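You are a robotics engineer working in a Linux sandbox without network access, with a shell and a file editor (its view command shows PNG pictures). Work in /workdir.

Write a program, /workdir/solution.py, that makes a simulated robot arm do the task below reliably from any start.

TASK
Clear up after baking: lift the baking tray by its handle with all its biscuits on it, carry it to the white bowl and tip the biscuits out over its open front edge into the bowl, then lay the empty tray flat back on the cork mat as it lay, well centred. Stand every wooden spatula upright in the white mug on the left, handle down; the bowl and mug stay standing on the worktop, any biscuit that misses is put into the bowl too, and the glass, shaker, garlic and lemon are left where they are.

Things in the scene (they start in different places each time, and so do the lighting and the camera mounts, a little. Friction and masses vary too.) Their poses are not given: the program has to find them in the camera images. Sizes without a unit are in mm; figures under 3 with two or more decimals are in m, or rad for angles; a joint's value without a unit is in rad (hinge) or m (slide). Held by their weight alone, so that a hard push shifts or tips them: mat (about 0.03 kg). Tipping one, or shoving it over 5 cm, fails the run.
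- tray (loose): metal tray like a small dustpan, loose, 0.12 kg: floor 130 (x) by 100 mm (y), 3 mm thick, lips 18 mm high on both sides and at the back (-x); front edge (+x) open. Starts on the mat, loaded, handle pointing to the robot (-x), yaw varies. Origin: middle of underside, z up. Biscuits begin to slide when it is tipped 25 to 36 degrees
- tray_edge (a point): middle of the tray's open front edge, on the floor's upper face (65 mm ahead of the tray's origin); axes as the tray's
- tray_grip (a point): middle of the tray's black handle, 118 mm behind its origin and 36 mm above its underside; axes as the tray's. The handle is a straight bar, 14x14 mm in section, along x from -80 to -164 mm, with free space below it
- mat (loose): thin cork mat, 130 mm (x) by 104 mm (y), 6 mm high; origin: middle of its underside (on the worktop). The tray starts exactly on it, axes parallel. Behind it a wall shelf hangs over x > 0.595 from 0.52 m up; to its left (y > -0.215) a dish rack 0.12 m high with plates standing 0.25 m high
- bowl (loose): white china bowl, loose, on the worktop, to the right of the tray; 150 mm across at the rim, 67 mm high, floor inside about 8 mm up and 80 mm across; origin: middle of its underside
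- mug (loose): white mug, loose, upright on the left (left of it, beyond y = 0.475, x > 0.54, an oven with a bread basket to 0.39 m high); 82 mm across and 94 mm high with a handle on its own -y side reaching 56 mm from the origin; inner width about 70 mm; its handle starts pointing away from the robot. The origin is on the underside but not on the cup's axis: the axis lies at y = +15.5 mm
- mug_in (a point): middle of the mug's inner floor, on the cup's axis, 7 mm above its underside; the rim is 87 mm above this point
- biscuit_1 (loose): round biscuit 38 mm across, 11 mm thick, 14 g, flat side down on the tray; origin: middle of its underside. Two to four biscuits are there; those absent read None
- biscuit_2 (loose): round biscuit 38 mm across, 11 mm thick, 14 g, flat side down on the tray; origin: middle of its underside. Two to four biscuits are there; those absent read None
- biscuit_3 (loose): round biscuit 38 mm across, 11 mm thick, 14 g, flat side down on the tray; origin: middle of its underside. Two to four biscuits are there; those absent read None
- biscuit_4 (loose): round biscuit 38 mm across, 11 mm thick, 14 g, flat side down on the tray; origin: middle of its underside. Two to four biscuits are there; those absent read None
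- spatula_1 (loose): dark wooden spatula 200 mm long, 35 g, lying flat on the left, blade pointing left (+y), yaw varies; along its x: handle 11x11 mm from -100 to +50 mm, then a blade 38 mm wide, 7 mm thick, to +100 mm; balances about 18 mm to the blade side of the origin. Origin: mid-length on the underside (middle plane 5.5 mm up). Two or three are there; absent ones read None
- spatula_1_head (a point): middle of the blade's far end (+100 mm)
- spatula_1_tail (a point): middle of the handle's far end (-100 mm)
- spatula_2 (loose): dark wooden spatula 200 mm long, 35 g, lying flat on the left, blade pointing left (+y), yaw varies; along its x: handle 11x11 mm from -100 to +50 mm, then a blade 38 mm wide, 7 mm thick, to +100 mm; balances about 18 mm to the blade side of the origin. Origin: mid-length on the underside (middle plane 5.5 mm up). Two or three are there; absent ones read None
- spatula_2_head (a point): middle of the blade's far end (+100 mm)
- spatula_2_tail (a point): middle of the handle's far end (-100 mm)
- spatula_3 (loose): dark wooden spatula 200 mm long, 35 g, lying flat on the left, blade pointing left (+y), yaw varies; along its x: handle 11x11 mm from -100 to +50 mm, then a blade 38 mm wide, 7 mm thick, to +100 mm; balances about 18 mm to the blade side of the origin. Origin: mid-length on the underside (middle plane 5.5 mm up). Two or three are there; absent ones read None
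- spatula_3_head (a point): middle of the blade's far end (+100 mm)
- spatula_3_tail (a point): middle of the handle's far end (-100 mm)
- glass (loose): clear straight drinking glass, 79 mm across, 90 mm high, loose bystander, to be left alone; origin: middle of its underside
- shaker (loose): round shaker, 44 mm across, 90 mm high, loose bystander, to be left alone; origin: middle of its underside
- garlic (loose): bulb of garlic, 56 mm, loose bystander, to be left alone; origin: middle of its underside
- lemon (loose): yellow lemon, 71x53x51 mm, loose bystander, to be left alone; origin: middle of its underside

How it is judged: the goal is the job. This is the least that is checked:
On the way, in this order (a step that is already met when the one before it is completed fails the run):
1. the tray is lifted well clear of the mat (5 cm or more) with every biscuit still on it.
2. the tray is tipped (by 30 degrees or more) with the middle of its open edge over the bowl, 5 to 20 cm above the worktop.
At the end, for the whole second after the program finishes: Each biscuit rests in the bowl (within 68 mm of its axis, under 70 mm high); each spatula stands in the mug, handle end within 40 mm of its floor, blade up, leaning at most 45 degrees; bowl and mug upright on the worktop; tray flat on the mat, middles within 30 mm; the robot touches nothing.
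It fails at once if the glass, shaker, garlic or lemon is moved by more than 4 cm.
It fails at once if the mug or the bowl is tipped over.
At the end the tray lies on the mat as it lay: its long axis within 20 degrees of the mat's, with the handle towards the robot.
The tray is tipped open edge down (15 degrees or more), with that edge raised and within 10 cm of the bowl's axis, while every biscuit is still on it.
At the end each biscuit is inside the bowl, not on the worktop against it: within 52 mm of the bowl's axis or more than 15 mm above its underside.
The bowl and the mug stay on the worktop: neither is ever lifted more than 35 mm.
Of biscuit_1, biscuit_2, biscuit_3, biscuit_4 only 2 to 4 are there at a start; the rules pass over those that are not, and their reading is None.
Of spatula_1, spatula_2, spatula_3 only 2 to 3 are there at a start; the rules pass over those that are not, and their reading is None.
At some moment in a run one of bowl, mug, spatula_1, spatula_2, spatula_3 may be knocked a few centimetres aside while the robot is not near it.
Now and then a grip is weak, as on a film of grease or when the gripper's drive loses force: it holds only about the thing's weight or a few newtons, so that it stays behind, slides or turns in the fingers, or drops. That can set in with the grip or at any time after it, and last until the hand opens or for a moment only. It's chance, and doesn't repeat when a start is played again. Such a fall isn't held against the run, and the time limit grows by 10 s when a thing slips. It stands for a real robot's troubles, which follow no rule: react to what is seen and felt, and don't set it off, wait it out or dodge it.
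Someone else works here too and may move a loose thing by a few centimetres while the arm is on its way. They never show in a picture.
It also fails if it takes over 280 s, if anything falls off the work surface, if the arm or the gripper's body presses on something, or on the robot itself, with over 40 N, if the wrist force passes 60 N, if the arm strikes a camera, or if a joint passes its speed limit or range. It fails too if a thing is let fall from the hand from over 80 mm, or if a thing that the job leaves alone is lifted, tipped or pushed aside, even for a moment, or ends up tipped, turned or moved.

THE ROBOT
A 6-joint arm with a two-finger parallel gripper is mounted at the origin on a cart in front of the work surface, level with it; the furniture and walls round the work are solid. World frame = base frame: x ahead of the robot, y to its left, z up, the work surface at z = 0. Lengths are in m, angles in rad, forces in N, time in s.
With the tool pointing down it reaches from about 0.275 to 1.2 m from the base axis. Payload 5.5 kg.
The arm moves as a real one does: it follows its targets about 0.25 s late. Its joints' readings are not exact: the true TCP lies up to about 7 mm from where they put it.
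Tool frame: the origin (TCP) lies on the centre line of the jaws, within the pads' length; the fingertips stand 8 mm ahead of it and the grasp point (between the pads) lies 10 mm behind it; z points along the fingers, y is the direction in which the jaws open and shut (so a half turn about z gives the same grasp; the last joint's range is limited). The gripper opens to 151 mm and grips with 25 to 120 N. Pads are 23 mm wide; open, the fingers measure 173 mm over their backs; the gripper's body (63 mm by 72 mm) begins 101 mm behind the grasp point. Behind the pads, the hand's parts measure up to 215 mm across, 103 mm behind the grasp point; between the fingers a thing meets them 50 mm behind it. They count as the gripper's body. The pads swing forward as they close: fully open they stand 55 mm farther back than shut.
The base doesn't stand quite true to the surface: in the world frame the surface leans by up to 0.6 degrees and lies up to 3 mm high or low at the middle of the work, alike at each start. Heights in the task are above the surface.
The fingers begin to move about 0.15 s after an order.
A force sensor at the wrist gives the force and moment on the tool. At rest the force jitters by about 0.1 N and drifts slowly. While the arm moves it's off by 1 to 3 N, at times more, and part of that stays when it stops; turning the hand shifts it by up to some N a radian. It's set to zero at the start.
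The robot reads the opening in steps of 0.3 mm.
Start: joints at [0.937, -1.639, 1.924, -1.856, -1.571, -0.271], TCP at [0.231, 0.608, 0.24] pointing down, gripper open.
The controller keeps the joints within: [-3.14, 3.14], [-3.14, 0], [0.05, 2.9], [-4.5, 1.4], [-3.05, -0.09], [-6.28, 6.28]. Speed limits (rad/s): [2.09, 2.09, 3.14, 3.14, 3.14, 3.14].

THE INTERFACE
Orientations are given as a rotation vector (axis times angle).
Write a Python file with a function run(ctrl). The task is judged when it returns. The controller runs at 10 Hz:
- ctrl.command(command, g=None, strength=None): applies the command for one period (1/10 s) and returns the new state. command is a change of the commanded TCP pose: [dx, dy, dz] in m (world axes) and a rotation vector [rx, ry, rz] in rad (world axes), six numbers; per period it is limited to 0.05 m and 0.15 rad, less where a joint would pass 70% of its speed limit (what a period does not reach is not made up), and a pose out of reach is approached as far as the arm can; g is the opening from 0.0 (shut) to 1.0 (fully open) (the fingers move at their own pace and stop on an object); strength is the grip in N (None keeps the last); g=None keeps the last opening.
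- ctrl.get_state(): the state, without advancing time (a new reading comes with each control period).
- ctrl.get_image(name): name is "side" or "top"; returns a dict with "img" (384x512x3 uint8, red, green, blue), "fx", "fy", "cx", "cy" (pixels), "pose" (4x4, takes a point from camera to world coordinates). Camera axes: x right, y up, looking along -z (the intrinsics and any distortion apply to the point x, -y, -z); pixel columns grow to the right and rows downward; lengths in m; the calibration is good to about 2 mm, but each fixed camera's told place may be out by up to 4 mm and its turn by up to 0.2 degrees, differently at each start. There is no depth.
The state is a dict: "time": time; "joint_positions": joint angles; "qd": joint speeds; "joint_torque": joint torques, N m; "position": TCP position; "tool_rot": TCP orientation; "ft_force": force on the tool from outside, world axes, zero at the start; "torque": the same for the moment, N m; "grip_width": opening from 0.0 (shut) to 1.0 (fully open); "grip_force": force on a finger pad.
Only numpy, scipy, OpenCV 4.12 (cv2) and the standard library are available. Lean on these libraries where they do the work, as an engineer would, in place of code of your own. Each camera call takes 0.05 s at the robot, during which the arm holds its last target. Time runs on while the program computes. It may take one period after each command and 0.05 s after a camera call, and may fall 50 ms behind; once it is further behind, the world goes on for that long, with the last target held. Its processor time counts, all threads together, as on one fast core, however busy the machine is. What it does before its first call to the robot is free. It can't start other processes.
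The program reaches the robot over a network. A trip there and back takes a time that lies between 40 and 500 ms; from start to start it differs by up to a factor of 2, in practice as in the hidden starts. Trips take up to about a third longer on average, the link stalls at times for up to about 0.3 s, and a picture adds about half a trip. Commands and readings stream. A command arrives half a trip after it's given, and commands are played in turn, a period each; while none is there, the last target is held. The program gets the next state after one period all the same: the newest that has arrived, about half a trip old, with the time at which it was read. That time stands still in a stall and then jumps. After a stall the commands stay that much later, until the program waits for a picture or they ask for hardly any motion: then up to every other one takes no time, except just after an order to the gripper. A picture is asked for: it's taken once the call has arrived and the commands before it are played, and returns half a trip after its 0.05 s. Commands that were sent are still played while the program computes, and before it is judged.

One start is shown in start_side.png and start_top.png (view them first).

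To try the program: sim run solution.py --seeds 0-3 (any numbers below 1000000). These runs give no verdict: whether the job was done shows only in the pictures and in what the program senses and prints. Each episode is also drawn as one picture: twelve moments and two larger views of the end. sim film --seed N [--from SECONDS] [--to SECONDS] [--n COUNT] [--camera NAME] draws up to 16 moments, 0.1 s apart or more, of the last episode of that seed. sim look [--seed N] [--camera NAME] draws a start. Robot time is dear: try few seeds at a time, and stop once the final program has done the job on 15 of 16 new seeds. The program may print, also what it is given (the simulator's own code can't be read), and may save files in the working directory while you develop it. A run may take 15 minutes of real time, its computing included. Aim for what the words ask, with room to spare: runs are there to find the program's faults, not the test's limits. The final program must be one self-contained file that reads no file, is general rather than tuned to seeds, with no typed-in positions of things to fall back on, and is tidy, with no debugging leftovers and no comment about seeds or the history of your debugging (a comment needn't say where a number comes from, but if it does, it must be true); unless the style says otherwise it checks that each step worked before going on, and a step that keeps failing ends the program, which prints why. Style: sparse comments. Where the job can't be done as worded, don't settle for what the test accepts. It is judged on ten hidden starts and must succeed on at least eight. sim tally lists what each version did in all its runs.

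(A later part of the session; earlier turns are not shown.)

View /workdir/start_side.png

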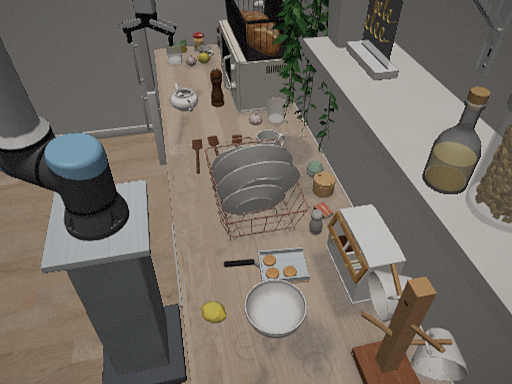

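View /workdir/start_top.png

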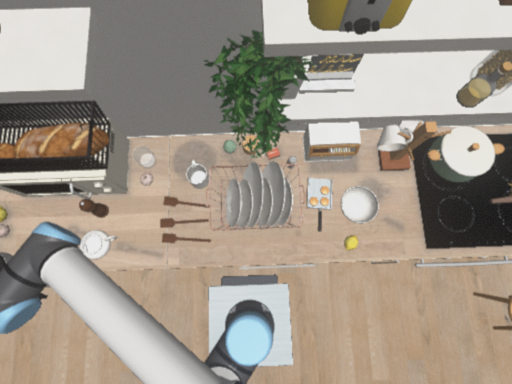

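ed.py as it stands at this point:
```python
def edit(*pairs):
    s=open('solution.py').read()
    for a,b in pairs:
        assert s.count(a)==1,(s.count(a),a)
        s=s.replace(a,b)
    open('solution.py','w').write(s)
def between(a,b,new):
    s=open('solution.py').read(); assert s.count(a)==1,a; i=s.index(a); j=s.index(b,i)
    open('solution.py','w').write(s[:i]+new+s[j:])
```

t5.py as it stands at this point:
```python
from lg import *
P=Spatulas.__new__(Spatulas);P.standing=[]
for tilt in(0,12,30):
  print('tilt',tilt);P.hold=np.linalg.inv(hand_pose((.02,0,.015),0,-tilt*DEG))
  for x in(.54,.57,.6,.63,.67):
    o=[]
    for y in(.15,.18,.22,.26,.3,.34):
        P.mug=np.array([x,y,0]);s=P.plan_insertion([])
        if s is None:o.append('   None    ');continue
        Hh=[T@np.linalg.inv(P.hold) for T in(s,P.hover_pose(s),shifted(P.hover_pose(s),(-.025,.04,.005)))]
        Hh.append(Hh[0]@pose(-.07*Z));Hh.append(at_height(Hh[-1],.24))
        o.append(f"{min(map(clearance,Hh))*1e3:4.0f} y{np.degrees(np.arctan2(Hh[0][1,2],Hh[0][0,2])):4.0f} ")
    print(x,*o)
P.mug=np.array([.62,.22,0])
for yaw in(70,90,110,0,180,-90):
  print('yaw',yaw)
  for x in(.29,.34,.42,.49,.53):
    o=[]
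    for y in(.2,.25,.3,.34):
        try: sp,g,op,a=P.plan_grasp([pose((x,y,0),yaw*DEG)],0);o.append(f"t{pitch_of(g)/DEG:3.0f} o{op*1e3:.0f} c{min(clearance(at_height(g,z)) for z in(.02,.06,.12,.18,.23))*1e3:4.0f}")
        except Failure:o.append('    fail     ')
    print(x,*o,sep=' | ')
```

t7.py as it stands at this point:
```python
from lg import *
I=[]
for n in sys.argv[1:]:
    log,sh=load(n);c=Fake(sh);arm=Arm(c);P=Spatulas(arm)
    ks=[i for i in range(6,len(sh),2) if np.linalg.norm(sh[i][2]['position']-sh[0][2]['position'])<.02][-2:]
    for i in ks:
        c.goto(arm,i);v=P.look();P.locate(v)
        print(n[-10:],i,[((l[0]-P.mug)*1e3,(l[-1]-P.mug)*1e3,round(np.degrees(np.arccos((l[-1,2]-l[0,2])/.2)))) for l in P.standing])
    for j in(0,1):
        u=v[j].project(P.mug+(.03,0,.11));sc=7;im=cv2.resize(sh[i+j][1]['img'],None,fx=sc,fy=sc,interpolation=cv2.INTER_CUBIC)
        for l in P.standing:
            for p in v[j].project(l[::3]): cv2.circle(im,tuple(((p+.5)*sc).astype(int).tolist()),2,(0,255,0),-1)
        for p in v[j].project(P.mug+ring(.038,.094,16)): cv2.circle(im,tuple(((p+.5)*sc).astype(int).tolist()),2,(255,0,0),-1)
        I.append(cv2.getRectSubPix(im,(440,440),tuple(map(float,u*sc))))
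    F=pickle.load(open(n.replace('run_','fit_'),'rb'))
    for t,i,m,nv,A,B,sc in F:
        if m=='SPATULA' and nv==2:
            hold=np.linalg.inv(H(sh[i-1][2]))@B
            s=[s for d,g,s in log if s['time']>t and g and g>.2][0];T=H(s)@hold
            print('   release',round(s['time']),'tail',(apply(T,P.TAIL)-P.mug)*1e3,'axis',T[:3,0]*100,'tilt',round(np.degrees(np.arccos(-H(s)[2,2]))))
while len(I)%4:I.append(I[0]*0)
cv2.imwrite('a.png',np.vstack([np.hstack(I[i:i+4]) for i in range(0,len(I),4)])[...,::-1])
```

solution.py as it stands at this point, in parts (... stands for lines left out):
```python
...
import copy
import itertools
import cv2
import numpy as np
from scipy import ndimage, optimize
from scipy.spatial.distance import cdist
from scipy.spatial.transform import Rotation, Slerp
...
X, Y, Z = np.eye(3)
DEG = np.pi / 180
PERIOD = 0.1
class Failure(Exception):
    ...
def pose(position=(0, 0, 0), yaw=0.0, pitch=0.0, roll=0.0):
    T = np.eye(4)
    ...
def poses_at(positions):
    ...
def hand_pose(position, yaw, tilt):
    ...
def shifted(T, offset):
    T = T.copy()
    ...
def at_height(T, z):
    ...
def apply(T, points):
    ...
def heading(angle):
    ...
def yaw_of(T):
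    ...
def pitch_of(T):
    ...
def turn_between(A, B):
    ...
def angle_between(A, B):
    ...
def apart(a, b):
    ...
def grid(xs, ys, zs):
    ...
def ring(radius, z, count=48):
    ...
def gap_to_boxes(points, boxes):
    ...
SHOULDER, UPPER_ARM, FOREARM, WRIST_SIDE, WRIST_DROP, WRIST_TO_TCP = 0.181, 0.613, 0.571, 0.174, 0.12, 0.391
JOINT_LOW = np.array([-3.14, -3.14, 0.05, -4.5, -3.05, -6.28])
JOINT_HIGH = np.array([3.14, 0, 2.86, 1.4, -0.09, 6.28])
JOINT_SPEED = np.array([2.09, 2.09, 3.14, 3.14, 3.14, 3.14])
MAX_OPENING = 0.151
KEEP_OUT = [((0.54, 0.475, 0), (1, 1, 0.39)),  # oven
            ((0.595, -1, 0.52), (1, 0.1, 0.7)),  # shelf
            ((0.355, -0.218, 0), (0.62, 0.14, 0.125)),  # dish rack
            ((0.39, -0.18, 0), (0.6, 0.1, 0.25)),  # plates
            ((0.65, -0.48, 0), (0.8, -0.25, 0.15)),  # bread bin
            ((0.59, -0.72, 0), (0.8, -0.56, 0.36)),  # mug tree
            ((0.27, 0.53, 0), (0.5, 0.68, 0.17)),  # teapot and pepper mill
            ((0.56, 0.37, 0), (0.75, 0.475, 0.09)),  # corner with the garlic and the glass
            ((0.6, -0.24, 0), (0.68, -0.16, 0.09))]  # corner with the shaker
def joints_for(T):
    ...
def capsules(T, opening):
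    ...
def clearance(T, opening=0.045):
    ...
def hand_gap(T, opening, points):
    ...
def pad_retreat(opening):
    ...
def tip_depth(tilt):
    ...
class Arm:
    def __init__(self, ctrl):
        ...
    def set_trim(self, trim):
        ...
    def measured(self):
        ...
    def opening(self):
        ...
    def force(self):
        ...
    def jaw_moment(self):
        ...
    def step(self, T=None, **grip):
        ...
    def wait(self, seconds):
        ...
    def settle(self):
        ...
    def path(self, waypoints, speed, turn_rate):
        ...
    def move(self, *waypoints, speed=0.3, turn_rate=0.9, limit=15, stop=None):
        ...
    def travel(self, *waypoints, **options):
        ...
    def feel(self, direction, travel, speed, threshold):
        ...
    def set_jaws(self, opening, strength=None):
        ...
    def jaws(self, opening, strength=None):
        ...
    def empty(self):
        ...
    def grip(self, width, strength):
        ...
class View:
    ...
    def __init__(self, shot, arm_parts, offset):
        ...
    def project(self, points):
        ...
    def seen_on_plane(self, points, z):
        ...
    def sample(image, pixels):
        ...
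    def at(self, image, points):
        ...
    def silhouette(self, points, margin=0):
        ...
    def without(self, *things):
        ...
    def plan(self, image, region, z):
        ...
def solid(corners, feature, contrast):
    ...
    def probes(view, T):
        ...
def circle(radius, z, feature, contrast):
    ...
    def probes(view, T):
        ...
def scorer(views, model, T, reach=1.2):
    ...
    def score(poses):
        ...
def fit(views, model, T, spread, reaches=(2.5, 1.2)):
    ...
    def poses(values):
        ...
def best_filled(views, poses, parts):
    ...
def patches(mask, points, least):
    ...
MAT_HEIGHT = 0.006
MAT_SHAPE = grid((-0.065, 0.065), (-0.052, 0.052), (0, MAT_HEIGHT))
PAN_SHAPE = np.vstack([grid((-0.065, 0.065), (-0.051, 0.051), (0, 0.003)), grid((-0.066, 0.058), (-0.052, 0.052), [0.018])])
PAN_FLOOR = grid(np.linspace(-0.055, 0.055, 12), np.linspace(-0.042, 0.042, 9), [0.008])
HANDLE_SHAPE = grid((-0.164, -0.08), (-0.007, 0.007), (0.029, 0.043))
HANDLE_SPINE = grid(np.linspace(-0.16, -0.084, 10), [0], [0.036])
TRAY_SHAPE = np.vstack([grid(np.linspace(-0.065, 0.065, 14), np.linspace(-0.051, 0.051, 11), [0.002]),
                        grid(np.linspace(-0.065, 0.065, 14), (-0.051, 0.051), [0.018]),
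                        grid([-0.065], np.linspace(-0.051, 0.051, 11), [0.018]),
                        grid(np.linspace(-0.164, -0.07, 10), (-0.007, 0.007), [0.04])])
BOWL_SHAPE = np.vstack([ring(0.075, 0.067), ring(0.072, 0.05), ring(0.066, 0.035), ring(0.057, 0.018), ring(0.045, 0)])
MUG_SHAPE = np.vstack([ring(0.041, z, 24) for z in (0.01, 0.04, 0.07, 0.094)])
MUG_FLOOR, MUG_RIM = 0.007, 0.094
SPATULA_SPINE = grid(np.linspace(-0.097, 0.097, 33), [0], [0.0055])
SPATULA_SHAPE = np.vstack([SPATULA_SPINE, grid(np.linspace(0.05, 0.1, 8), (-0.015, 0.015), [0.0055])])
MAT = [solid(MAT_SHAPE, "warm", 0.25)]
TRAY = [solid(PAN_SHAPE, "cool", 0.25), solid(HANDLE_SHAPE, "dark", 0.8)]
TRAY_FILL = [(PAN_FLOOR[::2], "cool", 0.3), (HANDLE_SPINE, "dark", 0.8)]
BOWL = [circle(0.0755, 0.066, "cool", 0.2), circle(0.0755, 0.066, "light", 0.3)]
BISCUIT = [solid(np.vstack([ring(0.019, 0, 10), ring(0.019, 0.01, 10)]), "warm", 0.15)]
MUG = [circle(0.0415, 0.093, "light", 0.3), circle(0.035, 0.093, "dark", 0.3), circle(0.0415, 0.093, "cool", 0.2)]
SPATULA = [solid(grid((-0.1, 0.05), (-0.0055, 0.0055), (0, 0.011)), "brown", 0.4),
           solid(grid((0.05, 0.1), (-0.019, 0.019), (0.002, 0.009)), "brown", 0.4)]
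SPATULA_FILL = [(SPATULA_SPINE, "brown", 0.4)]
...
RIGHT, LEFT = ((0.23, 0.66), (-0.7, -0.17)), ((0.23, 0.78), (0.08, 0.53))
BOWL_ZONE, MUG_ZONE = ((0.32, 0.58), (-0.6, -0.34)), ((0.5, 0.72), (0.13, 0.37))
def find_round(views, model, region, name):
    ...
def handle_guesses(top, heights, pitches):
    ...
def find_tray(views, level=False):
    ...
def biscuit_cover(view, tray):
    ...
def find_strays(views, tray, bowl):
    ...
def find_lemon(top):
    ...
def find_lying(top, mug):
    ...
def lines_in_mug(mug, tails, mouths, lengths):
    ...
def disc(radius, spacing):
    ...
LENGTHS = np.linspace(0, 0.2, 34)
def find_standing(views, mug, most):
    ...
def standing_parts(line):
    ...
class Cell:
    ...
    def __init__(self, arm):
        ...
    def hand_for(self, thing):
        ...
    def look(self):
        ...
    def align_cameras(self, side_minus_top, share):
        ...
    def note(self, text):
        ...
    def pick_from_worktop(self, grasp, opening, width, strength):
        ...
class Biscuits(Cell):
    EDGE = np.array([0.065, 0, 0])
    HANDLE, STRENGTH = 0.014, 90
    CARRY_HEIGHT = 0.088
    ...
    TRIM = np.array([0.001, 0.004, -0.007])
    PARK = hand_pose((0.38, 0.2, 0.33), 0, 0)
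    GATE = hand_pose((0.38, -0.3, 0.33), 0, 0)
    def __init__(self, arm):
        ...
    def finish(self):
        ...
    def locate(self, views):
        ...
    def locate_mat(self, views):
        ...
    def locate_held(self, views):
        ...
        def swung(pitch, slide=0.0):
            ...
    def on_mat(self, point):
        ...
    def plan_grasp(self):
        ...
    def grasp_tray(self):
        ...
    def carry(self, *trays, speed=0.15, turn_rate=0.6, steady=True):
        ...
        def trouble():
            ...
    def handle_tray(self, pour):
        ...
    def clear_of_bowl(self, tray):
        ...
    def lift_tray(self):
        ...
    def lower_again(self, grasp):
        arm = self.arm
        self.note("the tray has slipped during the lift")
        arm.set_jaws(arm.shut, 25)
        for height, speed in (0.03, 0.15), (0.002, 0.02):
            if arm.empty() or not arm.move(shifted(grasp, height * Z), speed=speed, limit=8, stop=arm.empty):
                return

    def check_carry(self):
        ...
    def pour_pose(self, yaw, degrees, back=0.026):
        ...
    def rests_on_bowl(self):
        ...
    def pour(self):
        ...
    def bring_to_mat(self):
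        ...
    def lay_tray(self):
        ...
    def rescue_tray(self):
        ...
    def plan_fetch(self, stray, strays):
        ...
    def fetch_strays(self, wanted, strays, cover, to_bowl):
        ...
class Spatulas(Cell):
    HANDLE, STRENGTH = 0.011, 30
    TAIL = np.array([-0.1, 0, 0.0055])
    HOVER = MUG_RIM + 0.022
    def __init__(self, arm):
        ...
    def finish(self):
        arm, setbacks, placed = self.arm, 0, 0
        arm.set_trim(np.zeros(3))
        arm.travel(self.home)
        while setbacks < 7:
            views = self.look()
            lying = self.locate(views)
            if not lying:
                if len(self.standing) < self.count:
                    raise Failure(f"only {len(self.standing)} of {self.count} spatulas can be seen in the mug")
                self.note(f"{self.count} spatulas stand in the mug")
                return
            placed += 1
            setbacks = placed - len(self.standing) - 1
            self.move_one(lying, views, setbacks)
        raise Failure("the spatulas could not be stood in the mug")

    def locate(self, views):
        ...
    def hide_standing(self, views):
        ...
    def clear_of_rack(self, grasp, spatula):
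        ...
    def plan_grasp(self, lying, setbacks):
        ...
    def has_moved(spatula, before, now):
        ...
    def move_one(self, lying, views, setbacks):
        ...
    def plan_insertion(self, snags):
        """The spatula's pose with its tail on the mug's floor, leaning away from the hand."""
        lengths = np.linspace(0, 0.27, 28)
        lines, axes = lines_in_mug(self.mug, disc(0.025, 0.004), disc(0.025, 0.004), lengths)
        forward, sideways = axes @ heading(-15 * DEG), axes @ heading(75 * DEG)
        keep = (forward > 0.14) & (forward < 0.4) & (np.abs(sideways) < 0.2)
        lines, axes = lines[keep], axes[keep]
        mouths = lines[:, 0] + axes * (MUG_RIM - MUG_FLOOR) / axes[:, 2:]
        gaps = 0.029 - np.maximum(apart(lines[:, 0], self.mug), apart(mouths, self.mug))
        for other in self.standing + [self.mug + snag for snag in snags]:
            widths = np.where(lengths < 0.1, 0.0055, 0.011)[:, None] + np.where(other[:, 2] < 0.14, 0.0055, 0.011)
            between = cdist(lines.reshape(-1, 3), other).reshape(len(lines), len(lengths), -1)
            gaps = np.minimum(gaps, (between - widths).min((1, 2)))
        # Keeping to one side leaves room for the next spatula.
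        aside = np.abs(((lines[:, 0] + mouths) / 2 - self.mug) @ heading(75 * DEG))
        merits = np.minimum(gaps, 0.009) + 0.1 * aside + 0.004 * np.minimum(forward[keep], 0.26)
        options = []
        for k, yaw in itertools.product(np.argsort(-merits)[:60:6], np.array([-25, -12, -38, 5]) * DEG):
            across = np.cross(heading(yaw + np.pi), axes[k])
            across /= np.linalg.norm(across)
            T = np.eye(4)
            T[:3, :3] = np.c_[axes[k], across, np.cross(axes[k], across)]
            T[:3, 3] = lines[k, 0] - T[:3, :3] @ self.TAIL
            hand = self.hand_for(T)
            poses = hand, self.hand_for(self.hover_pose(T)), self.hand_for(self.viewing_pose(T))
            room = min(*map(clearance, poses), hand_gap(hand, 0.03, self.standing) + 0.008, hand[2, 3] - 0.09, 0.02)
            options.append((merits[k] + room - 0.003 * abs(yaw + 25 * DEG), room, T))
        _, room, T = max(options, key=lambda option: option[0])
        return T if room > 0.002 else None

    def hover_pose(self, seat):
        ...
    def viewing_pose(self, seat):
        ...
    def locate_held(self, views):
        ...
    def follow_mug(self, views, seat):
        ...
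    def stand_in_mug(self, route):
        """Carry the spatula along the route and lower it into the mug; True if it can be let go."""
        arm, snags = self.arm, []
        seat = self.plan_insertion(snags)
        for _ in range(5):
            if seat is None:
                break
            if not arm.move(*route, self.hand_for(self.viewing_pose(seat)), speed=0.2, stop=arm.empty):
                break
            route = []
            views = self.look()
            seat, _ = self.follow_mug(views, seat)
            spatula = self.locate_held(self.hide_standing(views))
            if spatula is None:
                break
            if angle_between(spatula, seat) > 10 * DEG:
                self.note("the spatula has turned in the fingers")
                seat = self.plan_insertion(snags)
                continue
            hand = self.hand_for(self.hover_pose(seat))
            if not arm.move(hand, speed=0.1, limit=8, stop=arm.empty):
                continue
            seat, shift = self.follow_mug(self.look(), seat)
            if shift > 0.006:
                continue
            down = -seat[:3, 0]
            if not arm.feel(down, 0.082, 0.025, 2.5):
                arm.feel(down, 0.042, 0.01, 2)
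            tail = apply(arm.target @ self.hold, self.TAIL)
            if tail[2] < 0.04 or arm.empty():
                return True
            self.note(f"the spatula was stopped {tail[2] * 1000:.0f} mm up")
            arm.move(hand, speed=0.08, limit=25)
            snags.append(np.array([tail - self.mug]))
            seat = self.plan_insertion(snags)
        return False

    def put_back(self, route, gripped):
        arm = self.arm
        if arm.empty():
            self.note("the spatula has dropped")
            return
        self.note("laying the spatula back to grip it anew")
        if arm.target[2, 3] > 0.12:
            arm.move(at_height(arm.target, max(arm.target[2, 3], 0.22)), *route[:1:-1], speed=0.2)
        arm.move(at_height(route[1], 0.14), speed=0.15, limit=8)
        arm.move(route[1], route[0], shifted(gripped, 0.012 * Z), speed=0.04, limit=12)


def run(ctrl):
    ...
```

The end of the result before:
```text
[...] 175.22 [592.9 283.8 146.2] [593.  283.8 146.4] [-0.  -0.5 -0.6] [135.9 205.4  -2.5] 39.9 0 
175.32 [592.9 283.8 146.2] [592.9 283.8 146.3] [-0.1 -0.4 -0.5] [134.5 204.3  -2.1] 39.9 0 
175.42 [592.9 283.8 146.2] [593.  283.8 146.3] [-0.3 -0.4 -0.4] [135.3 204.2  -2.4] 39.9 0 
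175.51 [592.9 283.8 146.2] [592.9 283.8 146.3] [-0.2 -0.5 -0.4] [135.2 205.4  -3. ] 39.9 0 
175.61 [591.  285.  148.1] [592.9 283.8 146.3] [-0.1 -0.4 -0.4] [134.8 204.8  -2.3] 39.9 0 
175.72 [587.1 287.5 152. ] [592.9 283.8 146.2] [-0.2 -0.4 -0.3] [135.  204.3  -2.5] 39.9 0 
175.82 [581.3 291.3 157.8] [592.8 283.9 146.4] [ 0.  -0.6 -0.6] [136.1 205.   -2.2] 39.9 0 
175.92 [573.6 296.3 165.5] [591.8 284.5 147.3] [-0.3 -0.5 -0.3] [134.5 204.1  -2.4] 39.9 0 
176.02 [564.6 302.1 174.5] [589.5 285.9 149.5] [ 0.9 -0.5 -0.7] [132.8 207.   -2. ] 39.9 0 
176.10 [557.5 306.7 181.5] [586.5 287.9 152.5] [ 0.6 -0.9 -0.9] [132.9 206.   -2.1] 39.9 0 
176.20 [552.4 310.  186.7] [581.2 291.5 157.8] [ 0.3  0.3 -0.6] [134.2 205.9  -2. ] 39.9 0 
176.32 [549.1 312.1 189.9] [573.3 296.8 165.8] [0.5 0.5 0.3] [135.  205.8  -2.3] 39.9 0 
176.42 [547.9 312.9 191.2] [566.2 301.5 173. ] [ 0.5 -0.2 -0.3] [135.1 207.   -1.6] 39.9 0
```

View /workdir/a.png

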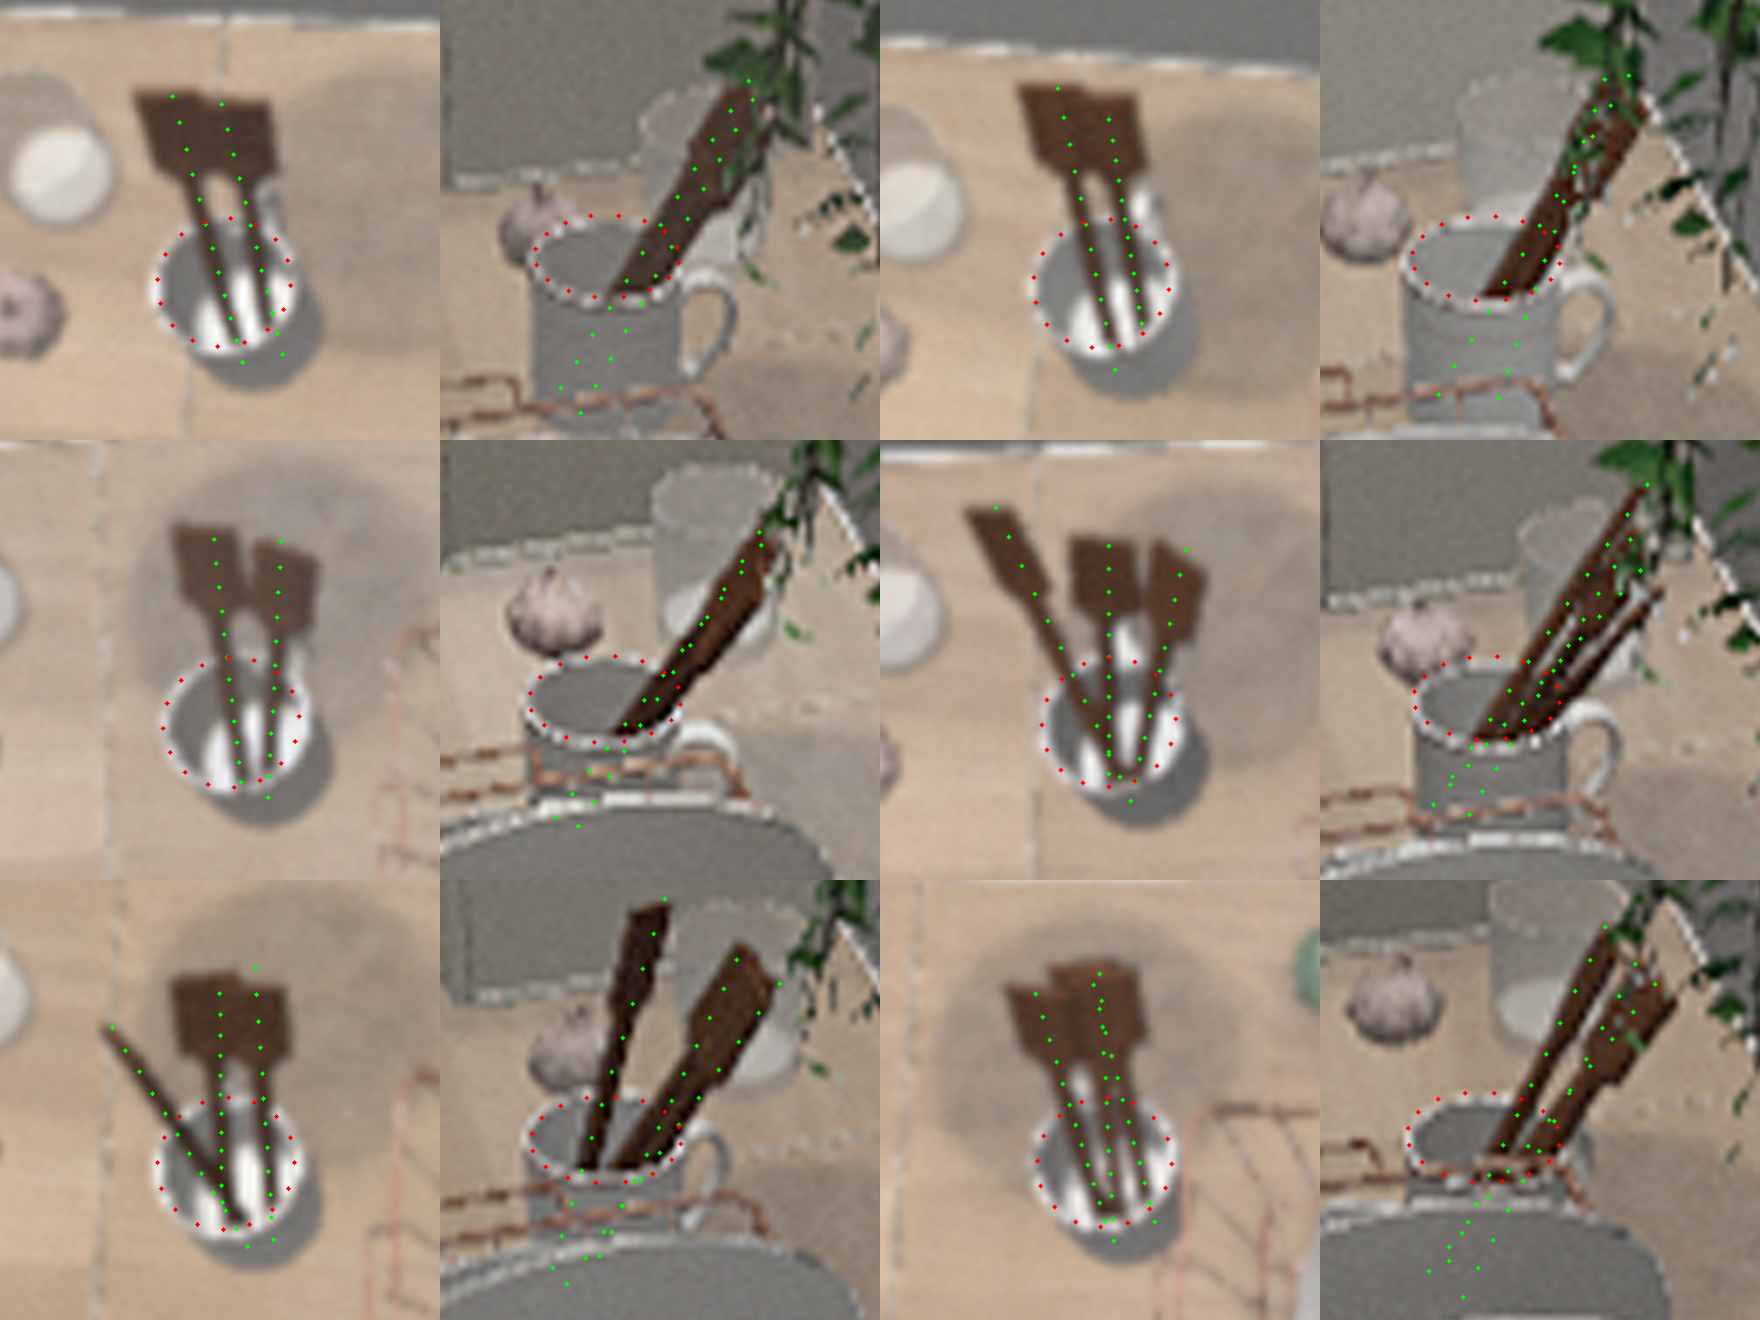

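```bash
cd /workdir; python3 - <<'E'
from ed import *
edit(("lines_in_mug(self.mug, disc(0.025, 0.004), disc(0.025, 0.004), lengths)","lines_in_mug(self.mug, disc(0.028, 0.004), disc(0.025, 0.004), lengths)"),
("keep = (forward > 0.14) & (forward < 0.4) & (np.abs(sideways) < 0.2)","keep = (forward > 0.14) & (forward < 0.4) & (np.abs(sideways) < 0.14)"),
("        gaps = 0.029 - np.maximum(apart(lines[:, 0], self.mug), apart(mouths, self.mug))\n",
"        # Once inside, the tail may slide down the wall; the rim and the other handles would stop it.\n"
"        gaps = np.minimum(0.031 - apart(mouths, self.mug), 0.038 - apart(lines[:, 0], self.mug))\n"),
("widths = np.where(lengths < 0.1, 0.0055, 0.011)[:, None] + np.where(other[:, 2] < 0.14, 0.0055, 0.011)",
 "widths = np.where(lengths < 0.1, 0.0055, 0.008)[:, None] + np.interp(other[:, 2], (0.03, 0.09), (0.011, 0.0055))"),
("""        # Keeping to one side leaves room for the next spatula.
        aside = np.abs(((lines[:, 0] + mouths) / 2 - self.mug) @ heading(75 * DEG))
        merits = np.minimum(gaps, 0.009) + 0.1 * aside + 0.004 * np.minimum(forward[keep], 0.26)
        options = []
        for k, yaw in itertools.product(np.argsort(-merits)[:60:6], np.array([-25, -12, -38, 5]) * DEG):
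""","""        # The first spatula leans straight across the middle, which leaves room on both sides of it.
        aside = np.abs((lines[:, 0] - self.mug) @ heading(75 * DEG)) + np.abs((mouths - self.mug) @ heading(75 * DEG))
        merits = np.minimum(gaps, 0.014) + (0 if self.standing else 0.02 * forward[keep] - 0.2 * aside)
        options = []
        for k, yaw in itertools.product(np.argsort(-merits)[[0, 1, 2, 4, 7, 12, 20, 35, 60, 100]],
                                        np.array([-25, -12, -38, 5]) * DEG):
"""),
("options.append((merits[k] + room - 0.003 * abs(yaw + 25 * DEG), room, T))","options.append((2 * merits[k] + room - 0.003 * abs(yaw + 25 * DEG) - (room <= 0.002), room, T))"),
("""            down = -seat[:3, 0]
            if not arm.feel(down, 0.082, 0.025, 2.5):
                arm.feel(down, 0.042, 0.01, 2)
            tail = apply(arm.target @ self.hold, self.TAIL)
            if tail[2] < 0.04 or arm.empty():
                return True
""","""            tail = self.lower(-seat[:3, 0])
            if tail[2] < (0.022 if not snags else 0.035) or arm.empty():
                return True
"""),
("""    def put_back(self""","""    def lower(self, down):
        \"\"\"Lower the spatula until it is stopped; returns where its tail is then.\"\"\"
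        arm = self.arm
        if not arm.feel(down, 0.082, 0.025, 2.5):
            arm.feel(down, 0.042, 0.01, 2)
        tail = apply(arm.target @ self.hold, self.TAIL)
        if self.standing and MUG_FLOOR + 0.006 < tail[2] < 0.06:
            # It may be perched on another handle: ease it towards the wall and try again.
            outward = (tail - self.mug) * (1, 1, 0) / apart(tail, self.mug)
            arm.feel(outward, 0.007, 0.012, 1.5)
            arm.feel(down, tail[2], 0.01, 2)
        return apply(arm.target @ self.hold, self.TAIL)

    def put_back(self"""),
("""                self.note(f"{self.count} spatulas stand in the mug")
""","""                lean = max(np.arccos((line[-1, 2] - line[0, 2]) / LENGTHS[-1]) for line in self.standing)
                self.note(f"{self.count} spatulas stand in the mug, leaning up to about {lean / DEG:.0f} degrees")
"""),
("""        for height, speed in (0.03, 0.15), (0.002, 0.02):
            if arm.empty() or not arm.move(shifted(grasp, height * Z), speed=speed, limit=8, stop=arm.empty):
                return
""","""        for height, speed in (0.03, 0.15), (0.012, 0.02):
            if arm.empty() or not arm.move(shifted(grasp, height * Z), speed=speed, limit=8, stop=arm.empty):
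                return
        arm.feel(-Z, 0.011, 0.005, 4)
"""))
E
python3 t5.py | head -18; cat solution.py rec.py | sed '/^        biscuits.finish()/d' > dev.py; sim run dev.py --seeds 0,3,103,105 | tee o; python3 t7.py $(grep -o 'data/run.*' o)
```

View /workdir/a.png

```text
tilt 0
0.54    None       15 y -42    43 y -27    60 y -27    35 y -27    20 y -27 
0.57    None       15 y -42    43 y -27    58 y -27    31 y -27    20 y -27 
0.6    None       15 y -42    43 y -27    58 y -27    31 y -27     4 y -27 
0.63    None       17 y -42    35 y -27    56 y -27    26 y -27    -1 y -26 
0.67   11 y -42    27 y -42    33 y -27    43 y -27     8 y -27    23 y -12 
tilt 12
0.54    None       15 y -45    43 y -29    65 y -29    41 y -29    21 y -29 
0.57    None       15 y -45    43 y -29    63 y -29    39 y -29    15 y -29 
0.6    None       15 y -45    43 y -29    63 y -29    36 y -29     0 y -29 
0.63    None       17 y -45    45 y -29    57 y -29    21 y -29    -4 y -27 
0.67   16 y -45    30 y -45    40 y -29    37 y -29     2 y -29    24 y -12 
tilt 30
0.54    None       15 y -52    43 y -32    72 y -32    45 y -32    21 y -32 
0.57    None       15 y -52    43 y -32    71 y -32    43 y -32     9 y -32 
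0.6    None       15 y -52    43 y -32    71 y -32    33 y -32    -3 y -32 
0.63    5 y -15    17 y -52    45 y -32    68 y -32    31 y -32     8 y -29 
0.67   28 y -32    31 y -32    55 y -32    62 y -32    26 y -32    24 y -12 
seed 0: ran (133.34 s, 3.14 s of it while the program computed)
  peaks (forces smoothed over 0.04 s; joint_speed as a share of its limit): {'wrist_N': 18.81, 'joint_speed': 0.27}; upsets: ['mug knocked at 48.5 s']
  printed:
     14.8 s: the spatula has dropped
    109.9 s: the spatula was stopped 41 mm up
    131.2 s: 3 spatulas stand in the mug, leaning up to about 31 degrees
    data/run_1799224134592.pkl
seed 3: ran (107.56 s, 2.31 s of it while the program computed)
  peaks (forces smoothed over 0.04 s; joint_speed as a share of its limit): {'wrist_N': 22.5, 'joint_speed': 0.28}; upsets: ['spatula_3 knocked at 29.9 s']
  printed:
    105.4 s: 3 spatulas stand in the mug, leaning up to about 36 degrees
    data/run_1799224069432.pkl
seed 103: ran (117.17 s, 2.62 s of it while the program computed)
  peaks (forces smoothed over 0.04 s; joint_speed as a share of its limit): {'wrist_N': 16.38, 'joint_speed': 0.26}; upsets: ['spatula_2 knocked at 30.8 s']
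  printed:
     13.8 s: poor grip: 11 mm, 4 N
    115.1 s: 3 spatulas stand in the mug, leaning up to about 38 degrees
    data/run_1799224092790.pkl
seed 105: ran (105.52 s, 2.3 s of it while the program computed)
  peaks (forces smoothed over 0.04 s; joint_speed as a share of its limit): {'wrist_N': 22.23, 'joint_speed': 0.26}; upsets: ['spatula_1 knocked at 25.3 s']
  printed:
    103.3 s: 3 spatulas stand in the mug, leaning up to about 33 degrees
    data/run_1799224067547.pkl
seed 0 drawn, picture: /workdir/pics/film_65_0.png
seed 3 drawn, picture: /workdir/pics/film_65_3.png
seed 103 drawn, picture: /workdir/pics/film_65_103.png
seed 105 drawn, picture: /workdir/pics/film_65_105.png
4 run
134592.pkl 24 [(array([ 6., 18.,  7.]), array([ 56.7,  -4.6, 199.1]), 16), (array([-18.,   6.,   7.]), array([ 76.1, -21.6, 181.3]), 29)]
134592.pkl 36 [(array([ 6., 18.,  7.]), array([ 56.7,  -4.6, 199.1]), 16), (array([-18.,   6.,   7.]), array([ 51.3,  48. , 189.8]), 24), (array([-24.,  -6.,   7.]), array([ 80. ,  -9.5, 177.8]), 31)]
   release 46 tail [15.8  0.7 11.2] axis [34.6 -8.4 93.5] tilt 40
   release 78 tail [ 0.6 29.3  7.1] axis [ 13.8 -13.4  98.1] tilt 50
   release 126 tail [-18.5  18.3   9.7] axis [15.8  1.5 98.7] tilt 53
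   release 126 tail [-14.5  28.3   8.3] axis [13.7 -4.5 99. ] tilt 53
069432.pkl 20 [(array([-6.,  6.,  7.]), array([ 61.3, -38.2, 190.1]), 24), (array([-18.,  12.,   7.]), array([ 77.9, -12. , 180.9]), 30), (array([-29. ,   7.8,  19. ]), array([ 85.8, -39.8, 175.7]), 38)]
069432.pkl 28 [(array([ 6., 18.,  7.]), array([ 58.2, -21.1, 196.1]), 19), (array([-18.,  18.,   7.]), array([ 67.5, -46.1, 176.1]), 32), (array([-24.,   6.,   7.]), array([ 78. ,  16.8, 178.7]), 31)]
   release 30 tail [-17.2   3.6   6.6] axis [38.2 -8.4 92. ] tilt 52
   release 64 tail [-3.  25.7  2.9] axis [13.8 -8.9 98.6] tilt 51
   release 100 tail [ 3.8 31.8 16.5] axis [ 18.1 -13.3  97.4] tilt 47
092790.pkl 24 [(array([12., 12.,  7.]), array([ 49.4, -31.5, 198.6]), 17), (array([-29. ,   7.8,  19. ]), array([ 94.2,  -8.5, 175.7]), 38)]
092790.pkl 32 [(array([12., 12.,  7.]), array([ 49.4, -31.5, 198.6]), 17), (array([-29. ,   7.8,  19. ]), array([ 94.2,  -0.3, 176.3]), 38), (array([ -6., -12.,   7.]), array([ 40.4, -42.9, 199.1]), 16)]
   release 45 tail [-16.9   7.    7. ] axis [34.6 -8.4 93.4] tilt 40
   release 77 tail [-3.2 26.7  8.9] axis [13.6 -9.  98.7] tilt 51
   release 110 tail [-15.3 -16.7  11. ] axis [18.2  0.1 98.3] tilt 51
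067547.pkl 20 [(array([-12.,   6.,   7.]), array([ 66.1, -37.2, 186. ]), 27)]
067547.pkl 28 [(array([ 0., 12.,  7.]), array([ 48.1, -33.9, 195.6]), 19), (array([-29. ,  -7.8,  19. ]), array([ 81. , -37.2, 183.4]), 35), (array([0., 6., 7.]), array([ 64.7,   1.5, 196.2]), 19)]
   release 30 tail [-15.8  11.4   7.1] axis [38.3 -8.3 92. ] tilt 37
   release 63 tail [ -7.5 -17.8   4.6] axis [18.3  4.7 98.2] tilt 52
   release 98 tail [ 2.  27.1 -0.1] axis [ 13.6 -13.5  98.1] tilt 50
```

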